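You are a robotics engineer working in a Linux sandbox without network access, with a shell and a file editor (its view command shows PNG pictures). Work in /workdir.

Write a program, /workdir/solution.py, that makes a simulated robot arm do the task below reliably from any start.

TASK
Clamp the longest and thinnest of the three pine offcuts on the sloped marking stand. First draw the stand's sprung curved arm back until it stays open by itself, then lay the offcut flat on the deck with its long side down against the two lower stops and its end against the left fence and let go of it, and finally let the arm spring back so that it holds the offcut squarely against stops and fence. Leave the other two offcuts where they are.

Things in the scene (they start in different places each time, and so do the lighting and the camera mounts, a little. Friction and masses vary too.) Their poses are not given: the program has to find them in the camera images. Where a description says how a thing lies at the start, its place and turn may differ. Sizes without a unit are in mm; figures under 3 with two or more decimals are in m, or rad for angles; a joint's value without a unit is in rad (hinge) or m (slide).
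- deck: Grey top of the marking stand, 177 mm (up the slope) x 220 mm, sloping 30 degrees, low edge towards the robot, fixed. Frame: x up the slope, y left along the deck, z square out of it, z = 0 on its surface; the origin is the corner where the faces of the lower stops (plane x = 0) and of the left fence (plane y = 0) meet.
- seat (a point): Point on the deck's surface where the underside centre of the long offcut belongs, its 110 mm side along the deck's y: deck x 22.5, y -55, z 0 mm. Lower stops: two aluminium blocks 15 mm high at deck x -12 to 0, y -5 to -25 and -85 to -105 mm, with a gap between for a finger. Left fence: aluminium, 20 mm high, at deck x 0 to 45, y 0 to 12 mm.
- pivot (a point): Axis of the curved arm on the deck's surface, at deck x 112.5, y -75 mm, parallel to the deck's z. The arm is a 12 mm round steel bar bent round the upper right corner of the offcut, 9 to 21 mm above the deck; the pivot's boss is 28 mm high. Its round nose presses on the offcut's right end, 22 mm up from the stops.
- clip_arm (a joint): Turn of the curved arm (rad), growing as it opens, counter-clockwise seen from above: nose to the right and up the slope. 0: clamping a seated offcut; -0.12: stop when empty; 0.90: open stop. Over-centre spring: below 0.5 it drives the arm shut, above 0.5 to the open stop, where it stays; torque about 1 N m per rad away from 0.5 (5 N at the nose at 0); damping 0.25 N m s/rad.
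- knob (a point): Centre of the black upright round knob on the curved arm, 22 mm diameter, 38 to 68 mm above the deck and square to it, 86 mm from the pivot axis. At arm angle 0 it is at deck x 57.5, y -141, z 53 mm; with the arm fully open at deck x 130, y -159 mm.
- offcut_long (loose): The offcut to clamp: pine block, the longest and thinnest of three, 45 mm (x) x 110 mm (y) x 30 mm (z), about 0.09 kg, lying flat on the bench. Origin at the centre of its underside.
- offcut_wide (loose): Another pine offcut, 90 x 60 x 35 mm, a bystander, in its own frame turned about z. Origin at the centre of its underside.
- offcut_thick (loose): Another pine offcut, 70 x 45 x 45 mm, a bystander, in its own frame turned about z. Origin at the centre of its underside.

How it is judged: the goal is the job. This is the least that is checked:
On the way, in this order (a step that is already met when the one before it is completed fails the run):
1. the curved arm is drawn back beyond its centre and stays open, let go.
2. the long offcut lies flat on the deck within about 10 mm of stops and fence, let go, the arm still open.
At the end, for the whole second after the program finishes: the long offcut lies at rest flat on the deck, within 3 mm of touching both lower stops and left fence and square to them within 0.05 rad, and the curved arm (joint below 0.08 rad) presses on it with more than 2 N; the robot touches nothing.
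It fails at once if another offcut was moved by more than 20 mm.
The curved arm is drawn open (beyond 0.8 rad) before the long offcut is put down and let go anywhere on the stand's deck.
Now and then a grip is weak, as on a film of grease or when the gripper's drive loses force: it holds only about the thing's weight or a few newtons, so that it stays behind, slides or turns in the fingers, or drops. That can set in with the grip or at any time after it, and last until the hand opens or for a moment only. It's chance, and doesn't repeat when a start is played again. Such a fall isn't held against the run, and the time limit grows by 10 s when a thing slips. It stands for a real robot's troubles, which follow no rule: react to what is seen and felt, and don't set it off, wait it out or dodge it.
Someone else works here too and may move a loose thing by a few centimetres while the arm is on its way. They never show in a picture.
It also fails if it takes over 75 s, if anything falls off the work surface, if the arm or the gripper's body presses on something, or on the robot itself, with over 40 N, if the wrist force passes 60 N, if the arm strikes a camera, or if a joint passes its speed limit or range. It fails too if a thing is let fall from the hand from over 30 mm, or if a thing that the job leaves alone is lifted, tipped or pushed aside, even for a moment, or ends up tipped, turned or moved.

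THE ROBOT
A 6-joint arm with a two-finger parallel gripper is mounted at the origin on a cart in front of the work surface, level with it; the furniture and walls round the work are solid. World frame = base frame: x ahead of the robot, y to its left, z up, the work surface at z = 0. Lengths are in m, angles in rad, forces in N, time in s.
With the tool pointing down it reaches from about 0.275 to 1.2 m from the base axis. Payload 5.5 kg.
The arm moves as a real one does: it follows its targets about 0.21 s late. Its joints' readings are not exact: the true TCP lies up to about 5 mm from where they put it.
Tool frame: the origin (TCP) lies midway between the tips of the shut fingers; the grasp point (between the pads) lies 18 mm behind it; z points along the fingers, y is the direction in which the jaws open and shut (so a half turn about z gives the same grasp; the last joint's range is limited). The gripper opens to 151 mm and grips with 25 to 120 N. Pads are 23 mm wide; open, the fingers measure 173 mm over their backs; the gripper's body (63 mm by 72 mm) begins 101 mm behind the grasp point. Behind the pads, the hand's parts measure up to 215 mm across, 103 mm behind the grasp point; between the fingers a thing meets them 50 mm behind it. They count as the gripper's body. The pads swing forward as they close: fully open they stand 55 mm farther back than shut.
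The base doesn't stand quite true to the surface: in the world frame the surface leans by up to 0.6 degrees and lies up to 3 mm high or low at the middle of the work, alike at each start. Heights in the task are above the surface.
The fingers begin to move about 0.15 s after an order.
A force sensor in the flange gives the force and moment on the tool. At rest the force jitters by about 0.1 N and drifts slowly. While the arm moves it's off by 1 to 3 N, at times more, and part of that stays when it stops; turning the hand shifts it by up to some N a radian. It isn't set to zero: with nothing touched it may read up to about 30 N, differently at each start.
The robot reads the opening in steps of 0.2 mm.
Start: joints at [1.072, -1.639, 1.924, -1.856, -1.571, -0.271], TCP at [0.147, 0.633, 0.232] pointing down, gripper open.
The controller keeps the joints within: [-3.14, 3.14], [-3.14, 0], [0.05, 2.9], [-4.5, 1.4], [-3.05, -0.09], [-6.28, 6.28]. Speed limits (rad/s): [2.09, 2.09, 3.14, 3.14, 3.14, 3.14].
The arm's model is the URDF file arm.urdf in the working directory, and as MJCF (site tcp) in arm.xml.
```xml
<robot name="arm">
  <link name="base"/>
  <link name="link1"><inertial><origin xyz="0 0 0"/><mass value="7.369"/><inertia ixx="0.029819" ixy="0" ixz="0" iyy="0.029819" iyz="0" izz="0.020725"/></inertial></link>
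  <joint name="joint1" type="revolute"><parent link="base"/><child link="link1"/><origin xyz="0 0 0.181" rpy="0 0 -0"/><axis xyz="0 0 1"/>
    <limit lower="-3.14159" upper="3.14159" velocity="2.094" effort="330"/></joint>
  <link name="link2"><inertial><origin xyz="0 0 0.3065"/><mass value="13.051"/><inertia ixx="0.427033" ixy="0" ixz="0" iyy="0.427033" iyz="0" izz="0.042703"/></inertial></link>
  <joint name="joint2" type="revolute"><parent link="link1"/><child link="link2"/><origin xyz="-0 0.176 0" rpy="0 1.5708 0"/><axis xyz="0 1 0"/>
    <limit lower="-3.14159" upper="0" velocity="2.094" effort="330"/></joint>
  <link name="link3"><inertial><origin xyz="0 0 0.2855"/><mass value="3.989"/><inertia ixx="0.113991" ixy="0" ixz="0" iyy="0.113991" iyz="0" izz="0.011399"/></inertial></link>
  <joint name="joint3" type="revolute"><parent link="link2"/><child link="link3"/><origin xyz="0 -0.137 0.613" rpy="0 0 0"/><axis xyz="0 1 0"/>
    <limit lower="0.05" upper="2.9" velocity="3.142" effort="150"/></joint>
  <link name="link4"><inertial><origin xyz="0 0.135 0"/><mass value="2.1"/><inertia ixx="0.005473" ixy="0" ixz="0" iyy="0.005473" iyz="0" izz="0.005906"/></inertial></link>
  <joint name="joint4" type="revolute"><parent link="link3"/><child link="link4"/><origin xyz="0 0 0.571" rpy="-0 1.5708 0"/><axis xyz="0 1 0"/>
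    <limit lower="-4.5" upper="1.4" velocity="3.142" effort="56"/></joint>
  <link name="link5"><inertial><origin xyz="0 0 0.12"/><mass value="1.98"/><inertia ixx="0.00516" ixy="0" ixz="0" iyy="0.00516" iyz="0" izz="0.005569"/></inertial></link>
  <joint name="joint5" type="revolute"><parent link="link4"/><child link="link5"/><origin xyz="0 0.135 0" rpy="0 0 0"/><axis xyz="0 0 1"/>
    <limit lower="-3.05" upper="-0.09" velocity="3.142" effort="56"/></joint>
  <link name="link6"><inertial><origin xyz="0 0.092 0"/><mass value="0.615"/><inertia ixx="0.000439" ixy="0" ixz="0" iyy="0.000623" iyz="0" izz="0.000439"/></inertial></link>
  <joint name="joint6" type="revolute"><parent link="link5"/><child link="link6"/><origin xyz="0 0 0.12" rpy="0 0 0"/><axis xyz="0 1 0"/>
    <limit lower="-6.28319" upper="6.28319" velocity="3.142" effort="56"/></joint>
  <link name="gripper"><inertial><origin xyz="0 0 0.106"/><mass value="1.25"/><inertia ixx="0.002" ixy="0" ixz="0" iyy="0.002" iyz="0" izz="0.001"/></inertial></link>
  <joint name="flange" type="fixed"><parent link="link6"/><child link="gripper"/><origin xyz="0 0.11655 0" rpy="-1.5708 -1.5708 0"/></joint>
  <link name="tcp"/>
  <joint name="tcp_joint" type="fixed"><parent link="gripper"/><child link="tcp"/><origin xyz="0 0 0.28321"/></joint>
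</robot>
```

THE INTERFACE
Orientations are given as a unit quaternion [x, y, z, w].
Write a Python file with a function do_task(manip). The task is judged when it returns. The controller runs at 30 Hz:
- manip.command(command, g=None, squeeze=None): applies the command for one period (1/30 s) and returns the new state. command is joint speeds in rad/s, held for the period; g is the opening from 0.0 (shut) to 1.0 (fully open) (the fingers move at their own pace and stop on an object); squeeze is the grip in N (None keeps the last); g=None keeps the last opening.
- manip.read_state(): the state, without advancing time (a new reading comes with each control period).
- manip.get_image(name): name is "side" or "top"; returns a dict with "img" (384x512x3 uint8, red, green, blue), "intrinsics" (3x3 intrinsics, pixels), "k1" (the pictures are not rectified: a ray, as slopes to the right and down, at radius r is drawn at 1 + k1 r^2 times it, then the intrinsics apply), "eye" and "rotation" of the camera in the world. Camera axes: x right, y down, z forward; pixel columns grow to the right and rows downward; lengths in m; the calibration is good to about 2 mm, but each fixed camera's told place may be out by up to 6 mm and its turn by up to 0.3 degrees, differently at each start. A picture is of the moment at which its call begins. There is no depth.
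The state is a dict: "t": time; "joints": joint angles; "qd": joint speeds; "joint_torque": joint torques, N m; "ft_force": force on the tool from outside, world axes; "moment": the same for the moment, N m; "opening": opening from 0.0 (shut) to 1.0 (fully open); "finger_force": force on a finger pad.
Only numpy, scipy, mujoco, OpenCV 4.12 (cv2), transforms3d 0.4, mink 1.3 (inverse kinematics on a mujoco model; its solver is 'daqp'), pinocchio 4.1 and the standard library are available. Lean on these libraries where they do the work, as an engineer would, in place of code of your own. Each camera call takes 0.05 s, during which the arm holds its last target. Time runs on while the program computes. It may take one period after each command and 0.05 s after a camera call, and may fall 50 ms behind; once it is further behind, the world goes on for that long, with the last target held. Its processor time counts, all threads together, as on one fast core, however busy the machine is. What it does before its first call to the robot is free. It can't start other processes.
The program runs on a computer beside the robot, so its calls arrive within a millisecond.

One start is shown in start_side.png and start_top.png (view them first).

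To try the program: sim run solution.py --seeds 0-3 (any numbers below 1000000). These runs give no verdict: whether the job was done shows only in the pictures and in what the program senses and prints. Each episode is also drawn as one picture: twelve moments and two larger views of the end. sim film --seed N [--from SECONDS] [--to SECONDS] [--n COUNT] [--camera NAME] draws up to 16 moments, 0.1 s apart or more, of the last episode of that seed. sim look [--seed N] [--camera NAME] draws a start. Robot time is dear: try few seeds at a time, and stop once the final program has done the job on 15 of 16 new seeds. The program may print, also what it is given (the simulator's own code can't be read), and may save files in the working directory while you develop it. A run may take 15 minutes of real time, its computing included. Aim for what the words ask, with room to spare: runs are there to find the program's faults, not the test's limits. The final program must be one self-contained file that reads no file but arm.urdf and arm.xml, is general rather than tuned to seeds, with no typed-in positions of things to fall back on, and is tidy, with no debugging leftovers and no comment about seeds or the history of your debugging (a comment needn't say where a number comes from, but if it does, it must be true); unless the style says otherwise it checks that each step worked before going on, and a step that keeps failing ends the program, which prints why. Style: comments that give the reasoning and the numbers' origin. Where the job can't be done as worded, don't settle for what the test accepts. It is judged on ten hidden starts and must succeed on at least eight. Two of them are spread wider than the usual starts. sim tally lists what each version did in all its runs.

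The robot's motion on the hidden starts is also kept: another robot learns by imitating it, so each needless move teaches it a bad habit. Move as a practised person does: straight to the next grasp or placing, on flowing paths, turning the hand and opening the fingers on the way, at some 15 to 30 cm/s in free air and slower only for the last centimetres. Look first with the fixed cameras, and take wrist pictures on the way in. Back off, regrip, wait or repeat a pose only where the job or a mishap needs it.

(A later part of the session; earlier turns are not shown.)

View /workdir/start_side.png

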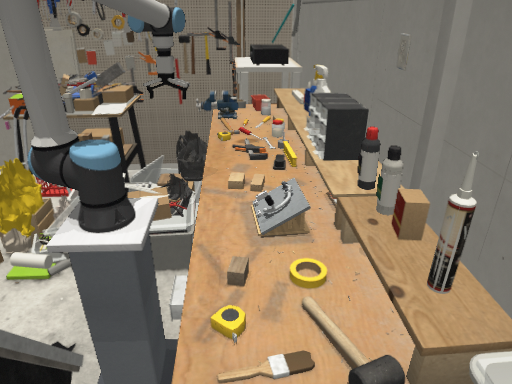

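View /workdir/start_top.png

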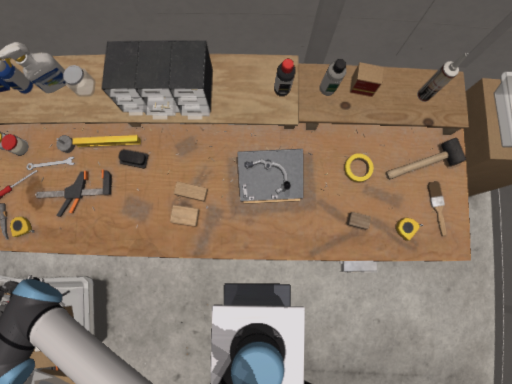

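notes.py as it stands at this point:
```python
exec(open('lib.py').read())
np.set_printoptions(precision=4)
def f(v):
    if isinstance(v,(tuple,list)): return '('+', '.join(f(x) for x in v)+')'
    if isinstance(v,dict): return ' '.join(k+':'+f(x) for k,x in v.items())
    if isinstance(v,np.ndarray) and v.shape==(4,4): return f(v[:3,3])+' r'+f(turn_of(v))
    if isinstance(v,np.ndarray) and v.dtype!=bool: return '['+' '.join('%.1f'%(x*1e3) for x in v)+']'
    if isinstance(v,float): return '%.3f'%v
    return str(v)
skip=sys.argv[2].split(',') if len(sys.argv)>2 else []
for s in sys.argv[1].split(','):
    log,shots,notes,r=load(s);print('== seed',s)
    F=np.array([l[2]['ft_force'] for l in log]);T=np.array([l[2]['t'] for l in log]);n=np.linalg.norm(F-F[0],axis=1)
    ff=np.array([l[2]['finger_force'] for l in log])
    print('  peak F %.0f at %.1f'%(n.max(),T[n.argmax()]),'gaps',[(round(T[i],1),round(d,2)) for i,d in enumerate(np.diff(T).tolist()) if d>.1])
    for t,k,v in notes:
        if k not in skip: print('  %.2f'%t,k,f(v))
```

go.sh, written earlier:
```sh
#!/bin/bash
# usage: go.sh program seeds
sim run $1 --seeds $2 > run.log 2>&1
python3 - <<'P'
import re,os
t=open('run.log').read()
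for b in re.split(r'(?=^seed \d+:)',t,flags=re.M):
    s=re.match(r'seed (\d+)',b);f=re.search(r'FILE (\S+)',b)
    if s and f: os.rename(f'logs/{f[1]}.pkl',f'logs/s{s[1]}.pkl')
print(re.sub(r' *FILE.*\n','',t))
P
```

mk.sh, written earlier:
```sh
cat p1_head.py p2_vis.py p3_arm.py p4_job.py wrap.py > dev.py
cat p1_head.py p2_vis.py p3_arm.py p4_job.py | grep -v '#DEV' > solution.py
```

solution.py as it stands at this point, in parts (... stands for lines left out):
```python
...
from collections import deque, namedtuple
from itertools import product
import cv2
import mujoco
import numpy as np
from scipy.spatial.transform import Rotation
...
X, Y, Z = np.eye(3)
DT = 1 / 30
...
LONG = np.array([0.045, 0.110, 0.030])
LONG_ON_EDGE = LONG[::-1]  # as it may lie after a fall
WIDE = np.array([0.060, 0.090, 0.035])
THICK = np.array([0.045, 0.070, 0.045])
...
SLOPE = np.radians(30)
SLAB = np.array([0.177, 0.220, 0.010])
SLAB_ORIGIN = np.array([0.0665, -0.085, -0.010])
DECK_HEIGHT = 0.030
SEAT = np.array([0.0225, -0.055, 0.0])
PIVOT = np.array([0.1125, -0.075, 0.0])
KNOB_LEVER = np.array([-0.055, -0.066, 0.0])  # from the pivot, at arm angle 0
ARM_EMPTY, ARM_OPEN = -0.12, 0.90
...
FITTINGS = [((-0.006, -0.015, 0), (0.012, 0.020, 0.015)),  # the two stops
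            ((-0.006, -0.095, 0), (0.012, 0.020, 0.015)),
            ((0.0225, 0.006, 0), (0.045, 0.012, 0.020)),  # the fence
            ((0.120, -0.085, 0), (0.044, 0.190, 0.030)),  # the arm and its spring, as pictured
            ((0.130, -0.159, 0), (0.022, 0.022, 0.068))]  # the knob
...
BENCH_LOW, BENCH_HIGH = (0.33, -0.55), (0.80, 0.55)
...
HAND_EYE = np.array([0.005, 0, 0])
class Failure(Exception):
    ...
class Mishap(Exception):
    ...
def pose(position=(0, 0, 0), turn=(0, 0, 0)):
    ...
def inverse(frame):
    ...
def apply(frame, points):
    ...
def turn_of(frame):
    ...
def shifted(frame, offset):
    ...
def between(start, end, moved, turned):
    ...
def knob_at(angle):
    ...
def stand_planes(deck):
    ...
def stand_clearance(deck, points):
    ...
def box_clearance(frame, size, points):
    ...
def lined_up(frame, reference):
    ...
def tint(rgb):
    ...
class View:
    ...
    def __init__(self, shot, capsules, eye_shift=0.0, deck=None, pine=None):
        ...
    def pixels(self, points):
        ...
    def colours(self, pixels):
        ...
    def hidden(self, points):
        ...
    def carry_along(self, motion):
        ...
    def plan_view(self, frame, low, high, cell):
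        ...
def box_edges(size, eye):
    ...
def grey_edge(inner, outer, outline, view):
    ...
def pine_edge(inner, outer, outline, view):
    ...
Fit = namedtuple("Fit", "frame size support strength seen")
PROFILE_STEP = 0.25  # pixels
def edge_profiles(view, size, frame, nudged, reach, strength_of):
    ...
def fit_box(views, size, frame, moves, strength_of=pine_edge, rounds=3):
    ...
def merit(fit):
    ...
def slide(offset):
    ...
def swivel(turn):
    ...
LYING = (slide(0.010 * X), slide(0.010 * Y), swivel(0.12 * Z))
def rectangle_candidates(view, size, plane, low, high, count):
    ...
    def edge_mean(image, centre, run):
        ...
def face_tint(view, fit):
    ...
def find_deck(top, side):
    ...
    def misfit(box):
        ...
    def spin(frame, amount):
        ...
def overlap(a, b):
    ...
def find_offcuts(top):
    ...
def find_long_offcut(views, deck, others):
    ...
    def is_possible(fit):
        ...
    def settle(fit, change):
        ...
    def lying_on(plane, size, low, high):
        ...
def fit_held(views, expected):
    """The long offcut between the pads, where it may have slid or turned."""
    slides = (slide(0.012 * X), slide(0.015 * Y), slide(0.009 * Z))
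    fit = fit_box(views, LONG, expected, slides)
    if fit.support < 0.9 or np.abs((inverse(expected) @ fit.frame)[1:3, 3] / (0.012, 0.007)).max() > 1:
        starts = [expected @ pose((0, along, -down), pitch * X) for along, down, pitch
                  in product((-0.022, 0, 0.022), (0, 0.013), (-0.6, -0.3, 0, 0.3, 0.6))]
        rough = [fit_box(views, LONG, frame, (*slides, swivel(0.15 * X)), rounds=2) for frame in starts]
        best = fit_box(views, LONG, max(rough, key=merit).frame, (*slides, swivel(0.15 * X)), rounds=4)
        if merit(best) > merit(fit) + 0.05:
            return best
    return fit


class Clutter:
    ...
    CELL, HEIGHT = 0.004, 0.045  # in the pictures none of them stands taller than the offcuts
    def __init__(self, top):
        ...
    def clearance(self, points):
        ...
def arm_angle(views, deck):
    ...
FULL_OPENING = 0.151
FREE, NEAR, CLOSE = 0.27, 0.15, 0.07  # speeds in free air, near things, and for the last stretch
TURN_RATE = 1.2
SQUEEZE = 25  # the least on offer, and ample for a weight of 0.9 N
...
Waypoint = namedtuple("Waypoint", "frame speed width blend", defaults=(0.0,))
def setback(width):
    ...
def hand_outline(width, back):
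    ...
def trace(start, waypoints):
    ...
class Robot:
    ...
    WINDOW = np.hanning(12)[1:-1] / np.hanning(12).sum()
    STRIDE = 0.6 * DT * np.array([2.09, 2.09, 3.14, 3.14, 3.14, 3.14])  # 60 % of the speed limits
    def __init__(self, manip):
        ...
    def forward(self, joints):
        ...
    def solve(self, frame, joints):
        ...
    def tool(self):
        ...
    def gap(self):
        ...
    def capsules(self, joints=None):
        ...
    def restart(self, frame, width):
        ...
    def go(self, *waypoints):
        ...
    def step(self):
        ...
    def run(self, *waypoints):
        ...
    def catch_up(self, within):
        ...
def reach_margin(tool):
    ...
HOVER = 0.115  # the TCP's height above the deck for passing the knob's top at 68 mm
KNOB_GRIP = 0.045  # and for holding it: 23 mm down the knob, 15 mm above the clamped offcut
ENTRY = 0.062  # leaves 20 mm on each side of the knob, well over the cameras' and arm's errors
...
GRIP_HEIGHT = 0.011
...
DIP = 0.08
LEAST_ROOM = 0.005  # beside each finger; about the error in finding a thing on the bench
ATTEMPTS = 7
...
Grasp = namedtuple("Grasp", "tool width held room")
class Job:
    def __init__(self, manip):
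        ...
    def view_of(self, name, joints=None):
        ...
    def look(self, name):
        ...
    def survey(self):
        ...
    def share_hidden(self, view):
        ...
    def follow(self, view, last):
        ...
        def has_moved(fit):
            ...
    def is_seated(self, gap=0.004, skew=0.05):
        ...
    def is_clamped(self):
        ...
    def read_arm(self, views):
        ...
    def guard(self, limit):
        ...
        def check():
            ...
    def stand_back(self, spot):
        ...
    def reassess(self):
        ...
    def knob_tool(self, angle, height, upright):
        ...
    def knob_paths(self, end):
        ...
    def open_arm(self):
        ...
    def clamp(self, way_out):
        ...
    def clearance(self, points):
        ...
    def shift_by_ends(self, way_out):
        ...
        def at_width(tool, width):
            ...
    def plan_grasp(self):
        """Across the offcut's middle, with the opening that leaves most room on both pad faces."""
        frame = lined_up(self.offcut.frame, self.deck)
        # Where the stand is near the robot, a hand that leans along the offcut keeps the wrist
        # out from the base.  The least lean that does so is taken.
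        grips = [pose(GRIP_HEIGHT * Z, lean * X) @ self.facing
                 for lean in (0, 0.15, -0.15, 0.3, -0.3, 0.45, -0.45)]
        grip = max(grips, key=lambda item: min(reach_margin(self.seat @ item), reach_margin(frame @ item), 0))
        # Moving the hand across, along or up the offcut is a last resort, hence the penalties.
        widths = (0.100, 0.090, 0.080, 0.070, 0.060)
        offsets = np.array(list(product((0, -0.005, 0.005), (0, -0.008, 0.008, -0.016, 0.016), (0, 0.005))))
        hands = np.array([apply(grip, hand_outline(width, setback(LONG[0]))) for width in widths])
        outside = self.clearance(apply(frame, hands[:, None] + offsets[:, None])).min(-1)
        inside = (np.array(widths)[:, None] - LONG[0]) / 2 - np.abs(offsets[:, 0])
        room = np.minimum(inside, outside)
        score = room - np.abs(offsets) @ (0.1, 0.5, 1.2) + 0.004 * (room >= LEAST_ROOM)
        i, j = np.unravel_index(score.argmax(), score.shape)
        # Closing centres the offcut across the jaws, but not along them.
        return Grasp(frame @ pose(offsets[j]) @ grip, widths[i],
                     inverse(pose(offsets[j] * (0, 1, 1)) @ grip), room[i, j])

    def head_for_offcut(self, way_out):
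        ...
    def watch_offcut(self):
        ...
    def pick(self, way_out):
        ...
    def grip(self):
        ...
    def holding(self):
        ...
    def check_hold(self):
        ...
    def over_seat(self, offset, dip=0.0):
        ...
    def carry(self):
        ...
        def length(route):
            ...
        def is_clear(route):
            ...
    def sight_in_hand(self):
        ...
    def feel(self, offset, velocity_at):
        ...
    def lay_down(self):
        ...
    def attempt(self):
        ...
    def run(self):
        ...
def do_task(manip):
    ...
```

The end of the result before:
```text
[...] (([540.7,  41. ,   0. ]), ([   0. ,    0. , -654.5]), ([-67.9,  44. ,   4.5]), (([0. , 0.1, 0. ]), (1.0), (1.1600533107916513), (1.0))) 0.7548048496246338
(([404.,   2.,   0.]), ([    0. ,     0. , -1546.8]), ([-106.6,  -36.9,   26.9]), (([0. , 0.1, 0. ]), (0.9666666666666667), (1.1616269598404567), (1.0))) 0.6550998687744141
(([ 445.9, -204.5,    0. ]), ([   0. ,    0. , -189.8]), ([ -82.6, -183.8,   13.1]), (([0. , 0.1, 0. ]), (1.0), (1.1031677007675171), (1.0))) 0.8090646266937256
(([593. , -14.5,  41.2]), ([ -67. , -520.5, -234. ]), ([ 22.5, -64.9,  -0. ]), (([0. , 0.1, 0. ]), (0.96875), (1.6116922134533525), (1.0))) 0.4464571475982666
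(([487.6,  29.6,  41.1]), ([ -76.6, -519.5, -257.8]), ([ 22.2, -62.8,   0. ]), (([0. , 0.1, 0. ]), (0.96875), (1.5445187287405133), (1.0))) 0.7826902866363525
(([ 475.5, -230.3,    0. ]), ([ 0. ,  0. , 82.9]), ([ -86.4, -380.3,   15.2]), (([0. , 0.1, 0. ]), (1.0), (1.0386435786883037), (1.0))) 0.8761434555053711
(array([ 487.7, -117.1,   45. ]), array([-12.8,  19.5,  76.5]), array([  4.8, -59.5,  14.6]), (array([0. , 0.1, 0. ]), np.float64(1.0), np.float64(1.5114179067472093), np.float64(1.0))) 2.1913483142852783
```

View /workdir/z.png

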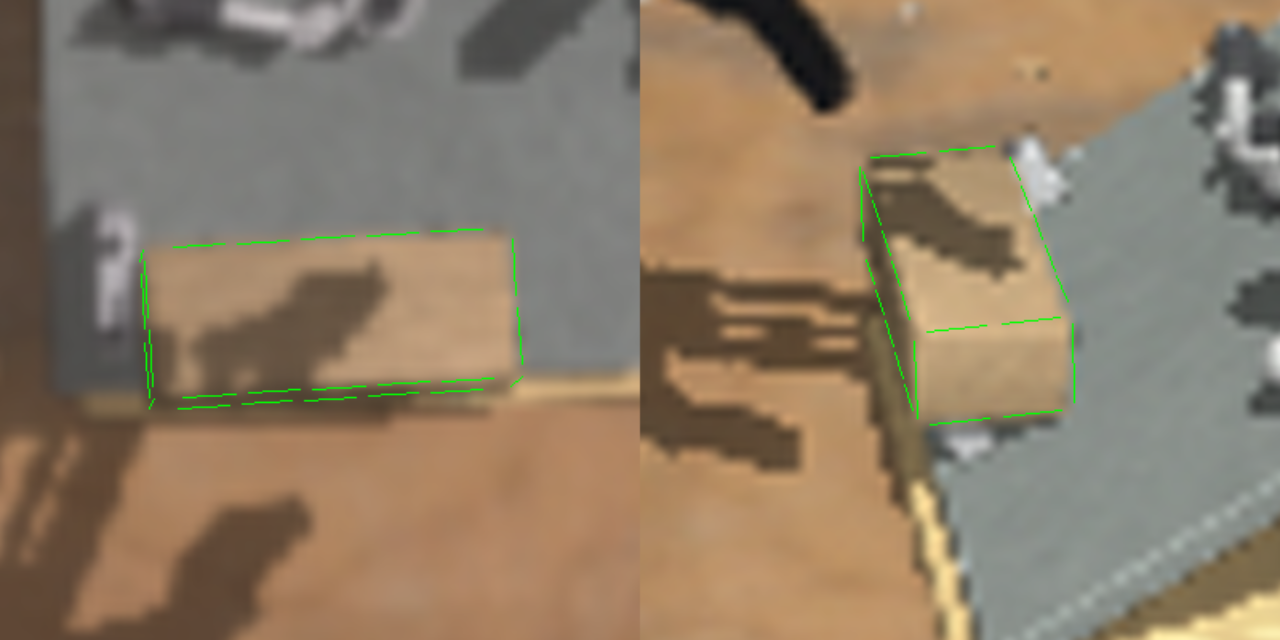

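```bash
cd /workdir; (cat dev.py drop.py; echo "SALT=1;LO=2.0;HI=2.8;DUR=.2;GG=.32") > devd.py; ./go.sh devd.py 30 | grep -v drawn; python3 notes.py 30 pine,sh,others,long,follow,angle,hidden,route,deck,search,seated,touch | cut -c1-130;  (cat dev.py drop.py; echo "SALT=3;LO=1.3;HI=2.7;DUR=.2;GG=.32") > devd.py; ./go.sh devd.py 30,37-41| grep -v drawn; python3 notes.py 30,37,38,39,40,41 pine,sh,others,long,follow,angle,hidden,route,deck,search,seated,touch,inhand | cut -c1-130
```

```text
seed 30: ran (33.04 s, 0.19 s of it while the program computed)
  peaks (forces smoothed over 0.04 s; joint_speed as a share of its limit): {'wrist_N': 15.22, 'joint_speed': 0.58}
  printed:
    drop at 11.8
    At 12.0 s the offcut slipped in the fingers.
    The long offcut is clamped.
1 run

== seed 30
  peak F 17 at 4.7 gaps [(np.float64(12.8), 0.13), (np.float64(14.2), 0.21), (np.float64(21.3), 0.13)]
  5.15 grasp (0.100, [0.0 0.0 0.0], 0.028, 0.080, [0.0 0.0 -0.0])
  5.15 grasp (0.100, [0.0 0.0 0.0], 0.028, 0.080, [0.0 0.0 -0.0])
  10.95 inhand ((1.000, 1.364, 0.688), [-2.4 3.0 -5.4], [0.0 -0.0 -0.0], [502.6 -68.7 94.6] r[15.5 -516.4 48.8])
  12.77 stayed ((0.714, 1.113, 1.000), [127.5 -273.0])
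  14.17 found ([416.0 -112.0 0.0] r[0.0 0.0 130.9], ([30.0 110.0 45.0], 1.000, 1.158, 1.000))
  21.31 stayed ((1.000, 1.170, 0.875), [1.8 -0.0])
  21.31 grasp (0.080, [0.0 0.0 0.0], 0.018, 0.014, [0.0 0.0 -0.0])
  21.31 grasp (0.080, [0.0 0.0 0.0], 0.018, 0.014, [0.0 0.0 -0.0])
  25.07 inhand ((1.000, 1.474, 0.625), [-1.4 -2.3 0.6], [0.0 0.0 -0.0], [463.8 -113.9 77.9] r[13.4 -290.2 80.8])
seed 30: ran (17.07 s, 0.14 s of it while the program computed)
  peaks (forces smoothed over 0.04 s; joint_speed as a share of its limit): {'wrist_N': 15.22, 'joint_speed': 0.58}
  printed:
    drop at 11.4
    At 11.6 s the offcut slipped in the fingers.
    The long offcut is clamped.
seed 37: ran (25.78 s, 0.6 s of it while the program computed)
  peaks (forces smoothed over 0.04 s; joint_speed as a share of its limit): {'wrist_N': 14.06, 'joint_speed': 0.43}
  printed:
    drop at 11.2
    At 11.4 s the offcut slipped in the fingers.
    The long offcut is clamped.
seed 38: ran (21.52 s, 0.13 s of it while the program computed)
  peaks (forces smoothed over 0.04 s; joint_speed as a share of its limit): {'wrist_N': 14.16, 'joint_speed': 0.43}; upsets: ['offcut_long was moved 34 mm at 2.0 s']
  printed:
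    drop at 10.4
    At 10.6 s the offcut slipped in the fingers.
    The long offcut is clamped.
seed 39: ran (17.32 s, 0.29 s of it while the program computed)
  peaks (forces smoothed over 0.04 s; joint_speed as a share of its limit): {'wrist_N': 14.38, 'joint_speed': 0.47}
  printed:
    drop at 11.6
    At 11.8 s the offcut slipped in the fingers.
    The long offcut is clamped.
seed 40: ran (31.37 s, 0.26 s of it while the program computed)
  peaks (forces smoothed over 0.04 s; joint_speed as a share of its limit): {'wrist_N': 14.41, 'joint_speed': 0.48}
  printed:
    drop at 10.2
    At 10.3 s the offcut slipped in the fingers.
    The long offcut is clamped.
seed 41: ran (25.02 s, 0.23 s of it while the program computed)
  peaks (forces smoothed over 0.04 s; joint_speed as a share of its limit): {'wrist_N': 15.08, 'joint_speed': 0.46}; upsets: ['offcut_long was moved 15 mm at 3.3 s']
  printed:
    drop at 9.6
    At 9.8 s the offcut slipped in the fingers.
    The long offcut is clamped.
6 run

== seed 30
  peak F 18 at 4.7 gaps [(np.float64(12.2), 0.13)]
  5.17 grasp (0.100, [0.0 0.0 0.0], 0.028, 0.080, [0.0 0.0 -0.0])
  5.17 grasp (0.100, [0.0 0.0 0.0], 0.028, 0.080, [0.0 0.0 -0.0])
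  12.22 stayed ((1.000, 1.828, 0.938), [139.6 -266.8])
== seed 37
  peak F 16 at 4.9 gaps [(np.float64(12.0), 0.13), (np.float64(13.2), 0.56)]
  5.44 grasp (0.100, [0.0 0.0 0.0], 0.028, 0.120, [0.0 0.0 -0.0])
  5.44 grasp (0.100, [0.0 0.0 0.0], 0.028, 0.120, [0.0 0.0 -0.0])
  11.96 stayed ((0.083, 0.227, 1.000), [80.8 -349.4])
  13.22 found ([595.6 33.0 0.0] r[0.0 0.0 -413.2], ([45.0 110.0 30.0], 0.885, 0.968, 1.000))
  13.22 grasp (0.100, [0.0 16.0 0.0], 0.028, 0.026, [0.0 0.0 -0.0])
  13.22 grasp (0.100, [0.0 16.0 0.0], 0.028, 0.026, [0.0 0.0 -0.0])
== seed 38
  peak F 16 at 4.4 gaps [(np.float64(11.2), 0.13)]
  5.00 grasp (0.100, [0.0 0.0 0.0], 0.028, 0.065, [0.0 0.0 -0.0])
  5.00 grasp (0.100, [0.0 0.0 0.0], 0.028, 0.065, [0.0 0.0 -0.0])
  6.48 moved (True, False, False)
  6.48 grasp (0.100, [0.0 0.0 0.0], 0.028, 0.043, [0.0 0.0 -0.0])
  11.22 stayed ((1.000, 1.740, 0.938), [105.2 -153.9])
  11.22 grasp (0.100, [0.0 0.0 0.0], 0.028, 0.014, [0.0 0.0 -0.0])
  11.22 grasp (0.100, [0.0 0.0 0.0], 0.028, 0.014, [0.0 0.0 -0.0])
== seed 39
  peak F 15 at 4.8 gaps [(np.float64(12.5), 0.13)]
  5.26 grasp (0.100, [0.0 0.0 0.0], 0.028, 0.029, [0.0 0.0 -0.0])
  5.26 grasp (0.100, [0.0 0.0 0.0], 0.028, 0.029, [0.0 0.0 -0.0])
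  12.47 stayed ((1.000, 1.609, 0.938), [99.6 -298.8])
== seed 40
  peak F 16 at 4.3 gaps [(np.float64(11.0), 0.13), (np.float64(12.3), 0.26), (np.float64(19.3), 0.13)]
  4.77 grasp (0.100, [0.0 0.0 0.0], 0.028, 0.028, [0.0 0.0 -0.0])
  4.77 grasp (0.100, [0.0 0.0 0.0], 0.028, 0.028, [0.0 0.0 -0.0])
  10.95 stayed ((0.269, 0.360, 1.000), [-12.6 -284.2])
  12.32 found ([441.3 67.4 0.0] r[0.0 0.0 151.4], ([30.0 110.0 45.0], 0.964, 1.122, 1.000))
  19.27 stayed ((0.955, 1.060, 0.938), [0.0 -0.8])
  19.27 grasp (0.100, [0.0 0.0 0.0], 0.028, 0.025, [0.0 0.0 -0.0])
  19.27 grasp (0.100, [0.0 0.0 0.0], 0.028, 0.025, [0.0 0.0 -0.0])
== seed 41
  peak F 17 at 4.2 gaps [(np.float64(10.4), 0.13), (np.float64(11.7), 0.27)]
  4.62 grasp (0.100, [0.0 0.0 0.0], 0.028, 0.055, [0.0 0.0 -0.0])
  4.62 grasp (0.100, [0.0 0.0 0.0], 0.028, 0.055, [0.0 0.0 -0.0])
  5.88 moved (True, False, False)
  5.88 grasp (0.100, [0.0 0.0 0.0], 0.028, 0.044, [0.0 0.0 -0.0])
  10.38 stayed ((0.080, 0.196, 0.812), [68.7 335.9])
  11.68 found ([436.0 -60.0 0.0] r[0.0 0.0 -1381.0], ([45.0 110.0 30.0], 1.000, 1.145, 1.000))
  11.68 grasp (0.100, [0.0 0.0 0.0], 0.028, 0.064, [0.0 0.0 -0.0])
  11.68 grasp (0.100, [0.0 0.0 0.0], 0.028, 0.064, [0.0 0.0 -0.0])
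```

```bash
cd /workdir; python3 - <<'E'
def rep(s,a,b):
    assert s.count(a)==1,a
    return s.replace(a,b)
s=open('p4_job.py').read()
s=rep(s,'''        # Closing centres the offcut across the jaws, but not along them.
        return Grasp(frame @ pose(offsets[j]) @ grip, widths[i],
''','''        # Closing centres the offcut across the jaws, and the hand rises 1.5 mm before they meet it.
        return Grasp(frame @ pose(offsets[j] - 0.0015 * Z) @ grip, widths[i],
''')
open('p4_job.py','w').write(s)
s=open('p2_vis.py').read()
s=rep(s,'''    if fit.support < 0.9 or np.abs((inverse(expected) @ fit.frame)[1:3, 3] / (0.012, 0.007)).max() > 1:
''','''    if fit.support < 0.88 or (np.abs((inverse(expected) @ fit.frame)[1:3, 3]) > (0.013, 0.008)).any():
''')
open('p2_vis.py','w').write(s)
E
sh mk.sh; python3 - <<'E'
exec(open('/workdir/lib.py').read())
for s in (34,7):
    log,shots,notes,r=load(s);P=np.array([r.forward(l[2]['joints'])[:3,3] for l in log]);T=np.array([l[2]['t'] for l in log])
    v=np.linalg.norm(np.diff(P,axis=0),axis=1)/np.diff(T)*100
    for k in range(int(T[-1])+1): print(k,' '.join('%4.1f'%x for x in np.interp(k+np.arange(10)/10,T[1:],v)))
E
cat solution.py; awk 'length>100' solution.py | wc -l
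```

```text
0  0.0  0.0  0.0  0.0  0.8  5.8 14.3 21.0 24.4 25.9
1 26.5 26.8 26.9 26.9 26.9 26.9 26.9 26.9 26.9 26.9
2 26.8 26.8 26.7 26.7 26.7 26.6 26.7 26.7 26.7 26.8
3 26.6 24.6 20.0 15.2 12.5 11.5 10.4  7.9  6.4  6.0
4  7.2  7.8  8.1  8.0  7.8  7.9  8.1  7.6  6.3  7.1
5  9.8 12.2 12.9 13.7 17.9 22.2 24.6 25.8 26.4 26.6
6 26.7 25.0 21.6 23.7 25.3 25.9 25.1 20.6 16.9 16.2
7 15.4 11.7 12.0 10.9  9.0  7.9  7.3  6.4  4.5  2.3
8  1.0  0.2  1.5  1.5  2.2  5.8 10.2 12.9 14.2 15.4
9 17.5 19.7 21.1 21.8 22.1 22.2 22.1 21.8 21.5 21.1
10 21.0 21.0 18.4 16.4 12.9 10.2  7.0  6.5  6.3  6.4
11  6.3  5.0  2.9  1.3  0.8  1.1  1.4  1.4  1.5  1.5
12  0.6  0.4  0.3  0.4  0.7  0.8  0.8  0.9  0.9  0.9
13  0.7  0.2  0.2  0.8  0.8  0.5  0.2  0.6  3.8  8.5
14 11.9 13.4 14.2 15.7 17.3 18.5 19.3 19.6 18.9 16.0
15 12.8  9.1  9.1 10.0  9.7  7.8  6.4  6.6  6.3  7.8
16  8.2  8.2  8.2  7.3  6.2  7.9 10.7 13.6 14.2 14.6
17 13.9 10.3  5.6  4.0  4.0  4.0  4.0  4.0  4.0  4.0
0  0.0  0.0  0.0  0.2  2.2  9.4 17.5 22.7 25.1 26.2
1 26.6 26.8 26.9 26.9 26.9 26.9 26.9 26.9 26.9 26.8
2 26.8 26.8 26.7 26.7 26.7 26.7 26.6 26.7 26.7 26.8
3 26.4 24.2 19.6 15.1 12.5 11.5 10.3  7.7  6.4  6.9
4  7.1  7.8  8.1  8.1  8.1  8.1  7.9  7.5  6.2  7.3
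5 10.1 12.5 13.5 14.8 18.8 22.8 24.4 20.9 22.1 24.5
6 25.8 25.9 24.5 18.8 16.1 15.5 13.8 11.8 11.8 10.0
7  8.5  7.6  7.1  5.8  3.5  1.6  0.7  0.2  1.1  1.6
8  1.7  3.4  7.6 11.4 13.3 14.2 15.7 18.1 20.0 21.0
9 21.4 21.5 21.6 21.6 21.6 21.6 21.5 21.5 21.5 20.8
10 16.8 13.7 10.9  7.1  6.4  6.7  6.6  6.6  5.9  4.1
11  2.1  0.9  0.9  1.2  1.4  1.4  0.9  0.4  0.5  0.5
12  0.7  0.8  0.8  0.2  0.1  0.7  1.0  0.7  0.4  0.3
13  2.8  7.4 11.2 13.1 13.9 15.1 17.0 18.4 19.3 19.7
14 19.4 16.9 13.3  9.3  8.7  9.8 10.0  8.4  6.6  6.7
15  5.4  7.5  8.3  8.4  8.3  7.8  6.3  7.3  9.9 13.1
16 13.9 14.5 14.3 11.5  6.7  4.0  4.0  4.0  4.0  4.0
"""Clamp the long pine offcut on the sloped marking stand.

The stand and the offcuts are found by fitting boxes of their known sizes to the edges in the two
fixed cameras.  The hand draws the curved arm open by its knob, fetches the offcut, feels it into
the corner of stops and fence, and eases the arm shut.  Each step is checked by sight or touch.

Units are m, rad, N and s.  A pose is a 4x4 matrix.  Sizes come from the task's description unless
a comment says otherwise.
"""
from collections import deque, namedtuple
from itertools import product

import cv2
import mujoco
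import numpy as np
from scipy.spatial.transform import Rotation

cv2.setNumThreads(1)  # all threads' time is charged, so more of them gain nothing

X, Y, Z = np.eye(3)
DT = 1 / 30

# The offcuts, as boxes with the origin at the centre of the underside.
LONG = np.array([0.045, 0.110, 0.030])
LONG_ON_EDGE = LONG[::-1]  # as it may lie after a fall
WIDE = np.array([0.060, 0.090, 0.035])
THICK = np.array([0.045, 0.070, 0.045])

# The stand, in the deck's frame.  The slab's thickness, its place in that frame and the origin's
# height above the bench are not described; they are means over pictures of twenty starts.
SLOPE = np.radians(30)
SLAB = np.array([0.177, 0.220, 0.010])
SLAB_ORIGIN = np.array([0.0665, -0.085, -0.010])
DECK_HEIGHT = 0.030
SEAT = np.array([0.0225, -0.055, 0.0])
PIVOT = np.array([0.1125, -0.075, 0.0])
KNOB_LEVER = np.array([-0.055, -0.066, 0.0])  # from the pivot, at arm angle 0
ARM_EMPTY, ARM_OPEN = -0.12, 0.90
# What stands on the deck with the arm open, as (centre of the underside, size).
FITTINGS = [((-0.006, -0.015, 0), (0.012, 0.020, 0.015)),  # the two stops
            ((-0.006, -0.095, 0), (0.012, 0.020, 0.015)),
            ((0.0225, 0.006, 0), (0.045, 0.012, 0.020)),  # the fence
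            ((0.120, -0.085, 0), (0.044, 0.190, 0.030)),  # the arm and its spring, as pictured
            ((0.130, -0.159, 0), (0.022, 0.022, 0.068))]  # the knob

# The part of the bench that is searched: its full depth, and as far aside as the job can lie.
BENCH_LOW, BENCH_HIGH = (0.33, -0.55), (0.80, 0.55)
# Over the stand, the joints put the hand this much beyond where the cameras see it (mean of trials).
HAND_EYE = np.array([0.005, 0, 0])


class Failure(Exception):
    """A step that can't be done; the message says why."""


class Mishap(Exception):
    """A step that went wrong this time, so the scene needs a fresh look."""


# ---------------------------------------------------------------------------------- geometry

def pose(position=(0, 0, 0), turn=(0, 0, 0)):
    """The pose at a position, turned by a rotation vector."""
    result = np.eye(4)
    result[:3, :3] = cv2.Rodrigues(np.array(turn, float))[0]
    result[:3, 3] = position
    return result


def inverse(frame):
    return np.linalg.inv(frame)


def apply(frame, points):
    return points @ frame[:3, :3].T + frame[:3, 3]


def turn_of(frame):
    return Rotation.from_matrix(frame[:3, :3]).as_rotvec()


def shifted(frame, offset):
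    """The same pose, moved by an offset in the parent's axes."""
    return pose(offset) @ frame


def between(start, end, moved, turned):
    """A pose part of the way from one to another, with separate shares of the move and the turn."""
    return shifted(start @ pose(turn=turned * turn_of(inverse(start) @ end)),
                   moved * (end - start)[:3, 3])


def knob_at(angle):
    """The foot of the knob's axis on the deck."""
    return PIVOT + apply(pose(turn=angle * Z), KNOB_LEVER)


def stand_planes(deck):
    """The stand as a wedge down to the bench: points p inside have normals @ p < offsets."""
    uphill = np.cross(deck[:3, 1], Z)
    normals = np.array([deck[:3, 2], uphill, -uphill, deck[:3, 1], -deck[:3, 1]])
    centre = apply(deck, SLAB_ORIGIN + SLAB[2] * Z)
    half_run = SLAB[0] / 2 * np.cos(SLOPE)
    return normals, normals @ centre + [0, half_run, half_run, SLAB[1] / 2, SLAB[1] / 2]


def stand_clearance(deck, points):
    normals, offsets = stand_planes(deck)
    return (points @ normals.T - offsets).max(-1)


def box_clearance(frame, size, points):
    """Distance of points from a box; negative inside."""
    beyond = np.abs(apply(inverse(frame), points) - size[2] / 2 * Z) - np.divide(size, 2)
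    return np.linalg.norm(np.maximum(beyond, 0), axis=-1) + np.minimum(beyond.max(-1), 0)


def lined_up(frame, reference):
    """Of a box's two equal poses, half a turn apart, the one that heads like the reference."""
    return frame if frame[:3, 0] @ reference[:3, 0] >= 0 else frame @ pose(turn=np.pi * Z)


# ------------------------------------------------------------------------------------ vision

def tint(rgb):
    """Log green/red, log blue/green, log green.  The first two don't change in shadow."""
    log = np.log(rgb + 2.0)
    return np.stack([log[..., 1] - log[..., 0], log[..., 2] - log[..., 1], log[..., 1]], -1)


class View:
    """One picture, with what is known to stand in the way in it."""

    def __init__(self, shot, capsules, eye_shift=0.0, deck=None, pine=None):
        self.rgb = shot["img"].astype(np.float32)
        self.intrinsics, self.k1 = np.asarray(shot["intrinsics"]), shot["k1"]
        self.eye = np.asarray(shot["eye"]) + eye_shift
        self.axes = Rotation.from_quat(shot["rotation"]).as_matrix()
        self.capsules, self.deck, self.pine = capsules, deck, pine

    def pixels(self, points):
        local = (points - self.eye) @ self.axes
        ray = local[..., :2] / local[..., 2:]
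        ray = ray * (1 + self.k1 * (ray[..., :1] ** 2 + ray[..., 1:] ** 2))
        return ray * self.intrinsics[[0, 1], [0, 1]] + self.intrinsics[:2, 2]

    def colours(self, pixels):
        """Colours at a two-dimensional array of pixel positions."""
        return cv2.remap(self.rgb, pixels.astype(np.float32), None, cv2.INTER_LINEAR,
                         borderMode=cv2.BORDER_REPLICATE)

    def hidden(self, points):
        """Which of the points (n x 3) lie behind the robot or the stand."""
        rays = points - self.eye
        starts, ends, radii = self.capsules
        # Nearest approach of each line of sight to each capsule's axis.
        axis, gap = ends - starts, starts - self.eye
        rr, aa = (rays ** 2).sum(1)[:, None], (axis ** 2).sum(1)
        ra, rg, ag = rays @ axis.T, rays @ gap.T, (axis * gap).sum(1)
        along = np.clip((ra * rg - rr * ag) / (rr * aa - ra ** 2 + 1e-12), 0, 1)
        depth = np.clip((rg + along * ra) / rr, 0, 1)
        miss = gap + along[..., None] * axis - depth[..., None] * rays[:, None]
        result = ((miss ** 2).sum(2) < radii ** 2).any(1)
        if self.deck is not None:
            normals, offsets = stand_planes(self.deck)
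            rate = rays @ normals.T
            crossing = (offsets - normals @ self.eye) / np.where(rate == 0, 1e-12, rate)
            enters = np.where(rate < 0, crossing, 0).max(1)
            leaves = np.where(rate >= 0, crossing, 1).min(1)
            result |= enters < np.minimum(leaves, 0.99)  # 0.99 spares what lies on the deck
        return result

    def carry_along(self, motion):
        """Move the camera with a held thing, so that an earlier picture fits its present pose."""
        starts, ends, radii = self.capsules
        self.capsules = apply(motion, starts), apply(motion, ends), radii
        self.eye, self.axes, self.deck = apply(motion, self.eye), motion[:3, :3] @ self.axes, None

    def plan_view(self, frame, low, high, cell):
        """The picture redrawn on the frame's x-y plane (rows x, columns y), and its points."""
        xs, ys = np.arange(low[0], high[0], cell), np.arange(low[1], high[1], cell)
        points = np.stack(np.broadcast_arrays(xs[:, None], ys, 0.0), -1)
        return self.colours(self.pixels(apply(frame, points))), points


def box_edges(size, eye):
    """The box's edges that face an eye, cut into pieces of about 22 mm.

    Gives five points per piece, and whether the piece is part of the outline or a crease.
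    """
    low = size * [-0.5, -0.5, 0]
    bounds = (low, low + size)
    faces_eye = (eye < bounds[0], eye > bounds[1])
    pieces, outline = [], []
    for axis, i, j in product(range(3), (0, 1), (0, 1)):
        b, c = (axis + 1) % 3, (axis + 2) % 3
        seen = int(faces_eye[i][b]) + int(faces_eye[j][c])
        count = round(size[axis] / 0.022)
        if seen and count:
            points = np.empty((count * 5, 3))
            points[:, axis] = low[axis] + size[axis] * np.linspace(0.08, 0.92, count * 5)
            points[:, b], points[:, c] = bounds[i][b], bounds[j][c]
            pieces.append(points.reshape(count, 5, 3))
            outline += [seen == 1] * count
    return np.concatenate(pieces), np.array(outline)


def grey_edge(inner, outer, outline, view):
    """Strength of a step from the grey slab to wood, which has far less blue for its red."""
    step = (inner - outer)[..., :2].sum(-1)
    return np.maximum(step, 0) / 0.3 * outline[:, None]


def pine_edge(inner, outer, outline, view):
    """Strength of a step from pine to something else; about 1 for a plain offcut's edge.

    On the bench the hue steps by only some 0.06 and the brightness by 0.2; grain makes steps of
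    0.015 and 0.04.  Roots keep the far stronger edges of other things from outvoting these.
    """
    hue = np.linalg.norm((inner - outer)[..., :2], axis=-1)
    if view.pine is None:
        right_way = inner[..., 0] > outer[..., 0]  # all three are less red than the bench
    else:
        off_in, off_out = (np.linalg.norm(side[..., :2] - view.pine, axis=-1)
                           for side in (inner, outer))
        right_way = off_in < off_out
    shade = np.abs(inner - outer)[..., 2]
    return (0.7 * np.sqrt(np.maximum(hue - 0.015, 0) / 0.045) * (right_way & outline[:, None])
            + 0.4 * np.sqrt(np.clip(shade - 0.04, 0, 0.4) / 0.16))


# frame: the fitted pose; support: the share of the visible outline that lies on an edge;
# strength: the outline's mean edge strength; seen: the visible share in the best view.
Fit = namedtuple("Fit", "frame size support strength seen")
PROFILE_STEP = 0.25  # pixels


def edge_profiles(view, size, frame, nudged, reach, strength_of):
    """Edge strength across each visible piece of edge, and how each nudge shifts the piece."""
    pieces, outline = box_edges(size, apply(inverse(frame), view.eye))
    pixels = view.pixels(apply(frame, pieces))
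    run = pixels[:, -1] - pixels[:, 0]
    length = np.linalg.norm(run, axis=1)
    usable = length > 1.5  # an edge seen end-on tells nothing
    visible = usable & ~view.hidden(apply(frame, pieces[:, 2]))
    seen = (visible & outline).sum() / (usable & outline).sum()
    if not (visible & outline).any():
        return None
    pieces, outline, pixels = pieces[visible], outline[visible], pixels[visible]
    normal = run[visible][:, ::-1] * [1, -1] / length[visible, None]
    outward = pixels[:, 2] - view.pixels(apply(frame, size[2] / 2 * Z))
    normal *= np.where((normal * outward).sum(1) < 0, -1, 1)[:, None]
    shifts = np.stack([((view.pixels(apply(other, pieces[:, 2])) - pixels[:, 2]) * normal).sum(1)
                       for other in nudged], 1)
    across = np.arange(-reach - 4, reach + 5) * PROFILE_STEP
    samples = pixels[:, :, None] + across[:, None] * normal[:, None, None]
    rgb = view.colours(samples.reshape(-1, len(across), 2)).reshape(len(pieces), 5, -1, 3)
    tints = tint(rgb.mean(1))
    # Colours are compared one pixel to either side, as the pictures are blurred by about that.
    return strength_of(tints[:, :-8], tints[:, 8:], outline, view), shifts, outline, seen


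def fit_box(views, size, frame, moves, strength_of=pine_edge, rounds=3):
    """Fit a box to the pictures by trying a grid of small moves, finer in each round.

    Each move is a function from -1..1 to a changed pose; together they span the search.
    """
    reach = 32  # profile steps to either side: 8 pixels, some 25 mm
    ticks = np.linspace(-1, 1, 11 if len(moves) < 4 else 7)
    grid = np.stack(np.meshgrid(*[ticks] * len(moves)), -1).reshape(-1, len(moves))
    for scale in 0.4 ** np.arange(rounds):
        nudged = [move(frame, scale) for move in moves]
        found = [edge_profiles(view, size, frame, nudged, reach, strength_of) for view in views]
        found = [item for item in found if item is not None]
        if not found:
            return Fit(frame, size, 0.0, 0.0, 0.0)
        profiles, shifts, outline = (np.concatenate([item[k] for item in found]) for k in range(3))
        place = np.clip(grid @ shifts.T / PROFILE_STEP + reach, 0, 2 * reach - 1e-6)
        cell, rows = place.astype(int), np.arange(len(profiles))
        strength = profiles[rows, cell] + (place - cell) * np.diff(profiles)[rows, cell]
        best = np.argmax(strength.sum(1) - 0.01 * (grid ** 2).sum(1))  # a tie stays put
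        for move, amount in zip(moves, grid[best]):
            frame = move(frame, scale * amount)
    strength = strength[best, outline]
    return Fit(frame, size, (strength > 0.5).mean(), strength.mean(),
               max(item[3] for item in found))


def merit(fit):
    return fit.support + 0.2 * fit.strength
< truncated lines 326-967 >
...     # The pads end just short of the centre, so that they clear the surface at any lean.
        grip = pose((0.002 - setback(LONG[1])) * Z, np.pi / 2 * Z) @ self.facing
        if (centre @ grip)[:3, 1] @ robot.aim[:3, 1] < 0:
            grip = grip @ pose(turn=np.pi * Z)
        # On its edge it tips over at 0.59 rad, so the hand's lean changes by well over that.
        leans = [(0, 0)] if size is LONG else [
            (sign * first, sign * (first - 1.0)) for first in (0.5, 0.25, 0.75, 0, 1.0) for sign in (1, -1)]
        outline = hand_outline(0.130, setback(LONG[1]))
        flanks = np.array(list(product((-0.035, 0.035), (-0.03, 0.03), [0.015])))
        options = []
        for (first, last), pull in product(leans, (0.0, 0.035, -0.035)):
            start = centre @ pose(turn=first * Y) @ grip
            end = centre @ pose((pull, 0, 0.003), last * Y) @ grip
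            lands = frame @ pose((pull + 0.012 * np.sign(last - first)) * X)
            # It must stay off the bench's edge, and the wrist off the shelf behind the bench.
            if lands[0, 3] > BENCH_LOW[0] + 0.03 and all(
                    reach_margin(tool) > 0 and apply(tool, -0.48 * Z)[0] < BENCH_HIGH[0]
                    for tool in (start, end)):
                hand = np.r_[apply(start, outline), apply(end, outline)]
                room = min(3 * self.clearance(hand).min(),
                           self.clearance(apply(lands, flanks)).min(), 0.02)
                options.append((room - 0.05 * abs(pull), -len(options), start, end, lands))
        if not options or max(options)[0] < 0:
            raise Failure("there is no room for the fingers round the long offcut")
        _, _, start, end, lands = max(options)

        def at_width(tool, width):
            """The hand moved along its fingers so that the swinging pads keep their place."""
            return Waypoint(tool @ pose((setback(width) - setback(LONG[1])) * Z), 0.025, width)

        raised = 0.006 * frame[:3, 2]  # lets its corner swing past the surface
        robot.run(*way_out, Waypoint(start @ pose(-0.08 * Z), FREE, 0.130, 0.03),
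                  at_width(start, 0.130)._replace(speed=CLOSE))
        robot.catch_up(0.003)
        robot.run(at_width(start, 0.102), Waypoint(shifted(start, raised), 0.02, 0.0),
                  Waypoint(shifted(end, raised), CLOSE, 0.0), Waypoint(end, 0.03, 0.0))
        robot.catch_up(0.001)
        robot.run(Waypoint(end, CLOSE, 0.135))
        for _ in range(12):  # the jaws' delay and travel
            robot.step()
        self.offcut = self.offcut._replace(frame=lands, size=LONG)
        self.reassess()

    def plan_grasp(self):
        """Across the offcut's middle, with the opening that leaves most room on both pad faces."""
        frame = lined_up(self.offcut.frame, self.deck)
        # Where the stand is near the robot, a hand that leans along the offcut keeps the wrist
        # out from the base.  The least lean that does so is taken.
        grips = [pose(GRIP_HEIGHT * Z, lean * X) @ self.facing
                 for lean in (0, 0.15, -0.15, 0.3, -0.3, 0.45, -0.45)]
        grip = max(grips, key=lambda item: min(reach_margin(self.seat @ item), reach_margin(frame @ item), 0))
        # Moving the hand across, along or up the offcut is a last resort, hence the penalties.
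        widths = (0.100, 0.090, 0.080, 0.070, 0.060)
        offsets = np.array(list(product((0, -0.005, 0.005), (0, -0.008, 0.008, -0.016, 0.016), (0, 0.005))))
        hands = np.array([apply(grip, hand_outline(width, setback(LONG[0]))) for width in widths])
        outside = self.clearance(apply(frame, hands[:, None] + offsets[:, None])).min(-1)
        inside = (np.array(widths)[:, None] - LONG[0]) / 2 - np.abs(offsets[:, 0])
        room = np.minimum(inside, outside)
        score = room - np.abs(offsets) @ (0.1, 0.5, 1.2) + 0.004 * (room >= LEAST_ROOM)
        i, j = np.unravel_index(score.argmax(), score.shape)
        # Closing centres the offcut across the jaws, and the hand rises 1.5 mm before they meet it.
        return Grasp(frame @ pose(offsets[j] - 0.0015 * Z) @ grip, widths[i],
                     inverse(pose(offsets[j] * (0, 1, 1)) @ grip), room[i, j])

    def head_for_offcut(self, way_out):
        """Plan the way in: over the offcut, then straight down round it."""
        robot, up = self.robot, self.offcut.frame[:3, 2]
        tool, width, self.held, room = self.plan_grasp()
        if room < LEAST_ROOM:
            raise Mishap("the offcut has been pushed too near something")
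        setting_out = way_out[-1].frame if way_out else robot.aim
        offset = setting_out[:3, 3] - tool[:3, 3]
        height = np.clip(max(offset @ up, np.linalg.norm(np.cross(offset, up))), 0.05, 0.12)
        over = shifted(tool, height * up)
        if way_out and self.behind_stand:
            # Only the top camera can watch it, and an upright wrist would block that view from
            # afar.  So the hand keeps the deck's lean until it is nearly there.
            lean = pose(turn=-SLOPE * self.deck[:3, 1])
            over = shifted(lean @ shifted(tool, -tool[:3, 3]), over[:3, 3] + 0.05 * lean[:3, 2] * [1, 1, 0])
        robot.go(*way_out, Waypoint(over, FREE, width, 0.4 * height),
                 Waypoint(shifted(tool, 0.035 * up), NEAR, width), Waypoint(tool, CLOSE, width))

    def watch_offcut(self):
        """Take one picture on the way in, and change course if something has been moved."""
        hidden = {name: self.share_hidden(self.view_of(name)) for name in self.shots}
        if min(hidden.values()) > 0.7:
            return
        name = "top" if hidden["top"] <= hidden["side"] + 0.2 else "side"
        view = self.look(name)
        self.read_arm([view])
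        if self.arm < 0.75:
            raise Mishap("the curved arm hasn't stayed open")
        if name == "side":
            view.eye = view.eye - self.side_bias
        before = [self.offcut, *self.others]
        now = [self.follow(view, self.offcut)]
        view.pine = None  # the neighbours are of other hues
        for other in self.others:
            near = np.linalg.norm(other.frame[:3, 3] - now[0].frame[:3, 3]) < 0.17
            now.append(self.follow(view, other) if near and name == "top" else other)
        if any(new is not old for new, old in zip(now, before)):
            self.offcut, *self.others = now
            self.head_for_offcut([])

    def pick(self, way_out):
        """Bring the open fingers round the offcut, watching it on the way, and grip it."""
        robot = self.robot
        self.head_for_offcut(way_out)
        for _ in range(24 if way_out else 0):  # 0.8 s: off the knob, and the arm at its stop
            robot.step()
        robot.monitor = None
        # Pictures are taken at these distances; the last still leaves room to change course.
        marks = [0.26, 0.15, 0.10]
        while robot.plan:
            robot.step()
            distance = np.linalg.norm(robot.tool()[:3, 3] - self.offcut.frame[:3, 3])
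            if marks and distance < marks[0]:
                marks = [mark for mark in marks if mark < distance]
                self.watch_offcut()
            elif not marks and not robot.monitor:
                self.guard(20)
        self.grip()

    def grip(self):
        """Close on the offcut, and start to rise just as the pads reach it.

        The pads swing forward at some 25 mm/s as they close; held still, the hand would press the
        offcut hard on the surface.  The jaws start 0.15 s late and close at 0.16 m/s (measured).
        """
        robot = self.robot
        travel = robot.width - LONG[0]
        robot.catch_up(0.001 + 0.13 * travel)  # the wider the jaws, the sooner they may start
        robot.monitor = None
        contact = 0.15 + travel / 0.16
        for time in np.arange(0, contact + 0.5, DT):
            rising = 0.025 * (contact - 0.2 < time < contact + 0.1)
            robot.restart(shifted(robot.aim, rising * DT * self.offcut.frame[:3, 2]), 0.0)
            robot.step()
            if self.holding() and robot.state["finger_force"] > 0.6 * SQUEEZE:
                return
        if not self.holding():
            raise Mishap("the fingers didn't get the offcut")

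    def holding(self):
        # On the 45 mm offcut the jaws read 44 to 45 mm, as the pads give.
        return self.robot.width == 0 and self.robot.state["finger_force"] > 0.5 \
            and 0.0425 < self.robot.gap() < 0.050

    def check_hold(self):
        if not self.holding():
            robot = self.robot
            if robot.aim[2, 3] < robot.tool()[2, 3]:  # or the hand would come down on the offcut
                robot.restart(robot.tool(), 0.0)
            raise Mishap("the offcut slipped in the fingers")

    def over_seat(self, offset, dip=0.0):
        """The tool pose that holds the offcut's fence end at an offset from its seated place.

        The offset is in the deck's axes; the other end is raised by the angle dip.
        """
        half = LONG[1] / 2 * Y
        return self.seat @ pose(half + offset, -dip * X) @ pose(-half) @ inverse(self.held)

    def carry(self):
        """Take the offcut to just above its seat, by the shortest of a few routes that is clear."""
        robot = self.robot
        above = Waypoint(self.over_seat((0.025, -0.005, 0.045)), 0.22, 0.0)
        side = np.sign(apply(inverse(self.seat), robot.aim[:3, 3])[1])
        lane = Waypoint(self.over_seat((0.015, side * 0.14, 0.060)), 0.22, 0.0, 0.10)
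        high = Waypoint(self.over_seat((0.06, 0, 0.11)), 0.22, 0.0, 0.06)
        least = max(0.08 - robot.aim[2, 3], 0.02)  # takes it well over the other offcuts
        routes = [[Waypoint(shifted(robot.aim, lift * Z), NEAR, 0.0, 0.035), *via, above]
                  for lift in least + 0.025 * np.arange(6) for via in ([], [lane], [high])]

        def length(route):
            places = [robot.aim[:3, 3]] + [waypoint.frame[:3, 3] for waypoint in route]
            return np.linalg.norm(np.diff(places, axis=0), axis=1).sum()

        underside = np.array(list(product((-0.5, 0.5), np.linspace(-0.5, 0.5, 5), [0]))) * LONG

        def is_clear(route):
            hurried = [waypoint._replace(speed=0.5) for waypoint in route]  # fewer samples
            points = [apply(tool @ self.held, underside) for tool, _ in trace(hurried[0], hurried[1:])]
            return self.clearance(np.array(points)).min() > 0.018

        route = next(filter(is_clear, sorted(routes, key=length)), routes[-1])
        robot.monitor = self.check_hold
        robot.run(*route)

    def sight_in_hand(self):
        """Measure how the offcut sits in the hand.

        Both cameras were lined up on the deck, so this also takes out their errors and the arm's.
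        """
        robot = self.robot
        side, then = self.look("side"), robot.tool()
        for _ in range(3):
            robot.step()
        top, tool = self.look("top"), robot.tool()
        side.carry_along(tool @ inverse(then))
        fit = fit_held([top, side], tool @ self.held)
        if fit.support > 0.7:  # otherwise it is left to touch, and to the check that follows
            self.held = inverse(tool) @ fit.frame

    def feel(self, offset, velocity_at):
        """Creep along the deck's axes, stopping each when it is resisted or has gone far enough."""
        robot, offset = self.robot, np.array(offset)
        calm = np.mean(robot.forces, axis=0)
        heading = np.sign(velocity_at(offset))
        moving = heading != 0
        while moving.any():
            offset += moving * velocity_at(offset) * DT
            robot.restart(self.over_seat(offset, DIP), 0.0)
            robot.step()
            # The reading wanders by 1 N at these speeds.
            pressed = moving & (-heading * ((robot.forces[-1] - calm) @ self.deck[:3, :3]) > 3)
            # The arm lags, so the target goes back to just short of where the offcut really is.
            lag = (robot.aim - robot.tool())[:3, 3] @ self.deck[:3, :3]
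            offset -= pressed * (lag + 0.0005 * heading)
            # A weak grip lets the offcut slide before a touch is felt, so travel is limited too.
            moving &= ~pressed & (heading * offset < (0.005, 0.005, 0.004))
        robot.restart(self.over_seat(offset, DIP), 0.0)
        return offset

    def lay_down(self):
        """Feel for the stops and the fence just above the deck, then for the deck, and let go.

        Gives the way up from the offcut, to be joined to the next move.
        """
        robot = self.robot
        # In trials the sighting left errors of 1 to 2 mm, and some 3 mm at worst.
        offset = np.array([0.0045, -0.0055, 0.0035])
        robot.run(Waypoint(self.over_seat(offset + (0.008, -0.001, 0.026), DIP), 0.10, 0.0),
                  Waypoint(self.over_seat(offset, DIP), CLOSE, 0.0))
        robot.catch_up(0.002)
        offset = self.feel(offset, lambda at: np.array([-0.011, 0.011, 0]))
        for _ in range(5):  # the push on stops and fence fades, and with it their friction
            robot.step()
        offset = self.feel(offset, lambda at: -Z * (0.009 if at[2] > -0.003 else 0.004))
        # Leaning, it met the fence at the fence's top, 20 mm up; levelled, it can go further.
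        offset[1] += 0.015 * DIP
        # After a late touch it may have swung flat in a weak grip, and must not be pressed down.
        offset[2] = max(offset[2], -0.0005)
        robot.run(Waypoint(self.over_seat(offset, DIP / 6), 0.025, 0.0))
        robot.monitor = None
        robot.run(Waypoint(robot.aim, CLOSE, ENTRY))
        for _ in range(20):
            robot.step()
            if robot.gap() > LONG[0] + 0.001:
                break
        return [Waypoint(shifted(robot.aim, 0.060 * self.deck[:3, 2]), NEAR, ENTRY, 0.03)]

    def attempt(self):
        """Do what is left of the job, as things stand now.  Says whether it is finished."""
        way_out = self.open_arm() if self.arm < 0.75 else []
        if self.holding() or not self.is_seated():
            if not self.holding():
                if self.offcut.size is LONG_ON_EDGE or self.plan_grasp().room < LEAST_ROOM:
                    self.shift_by_ends(way_out)
                    return False
                self.pick(way_out)
            self.carry()
            self.sight_in_hand()
            way_out = self.lay_down()
        self.clamp(way_out)
        return True

    def run(self):
        for _ in range(ATTEMPTS):
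            try:
                if self.attempt():
                    return
            except Mishap as mishap:
                print(f"At {self.robot.state['t']:.1f} s {mishap}.")
                self.reassess()
                if self.is_clamped():
                    return
        raise Failure(f"{ATTEMPTS} attempts went wrong")


def do_task(manip):
    try:
        Job(manip).run()
        print("The long offcut is clamped.")
    except Failure as failure:
        print(f"Giving up: {failure}.")
16
```

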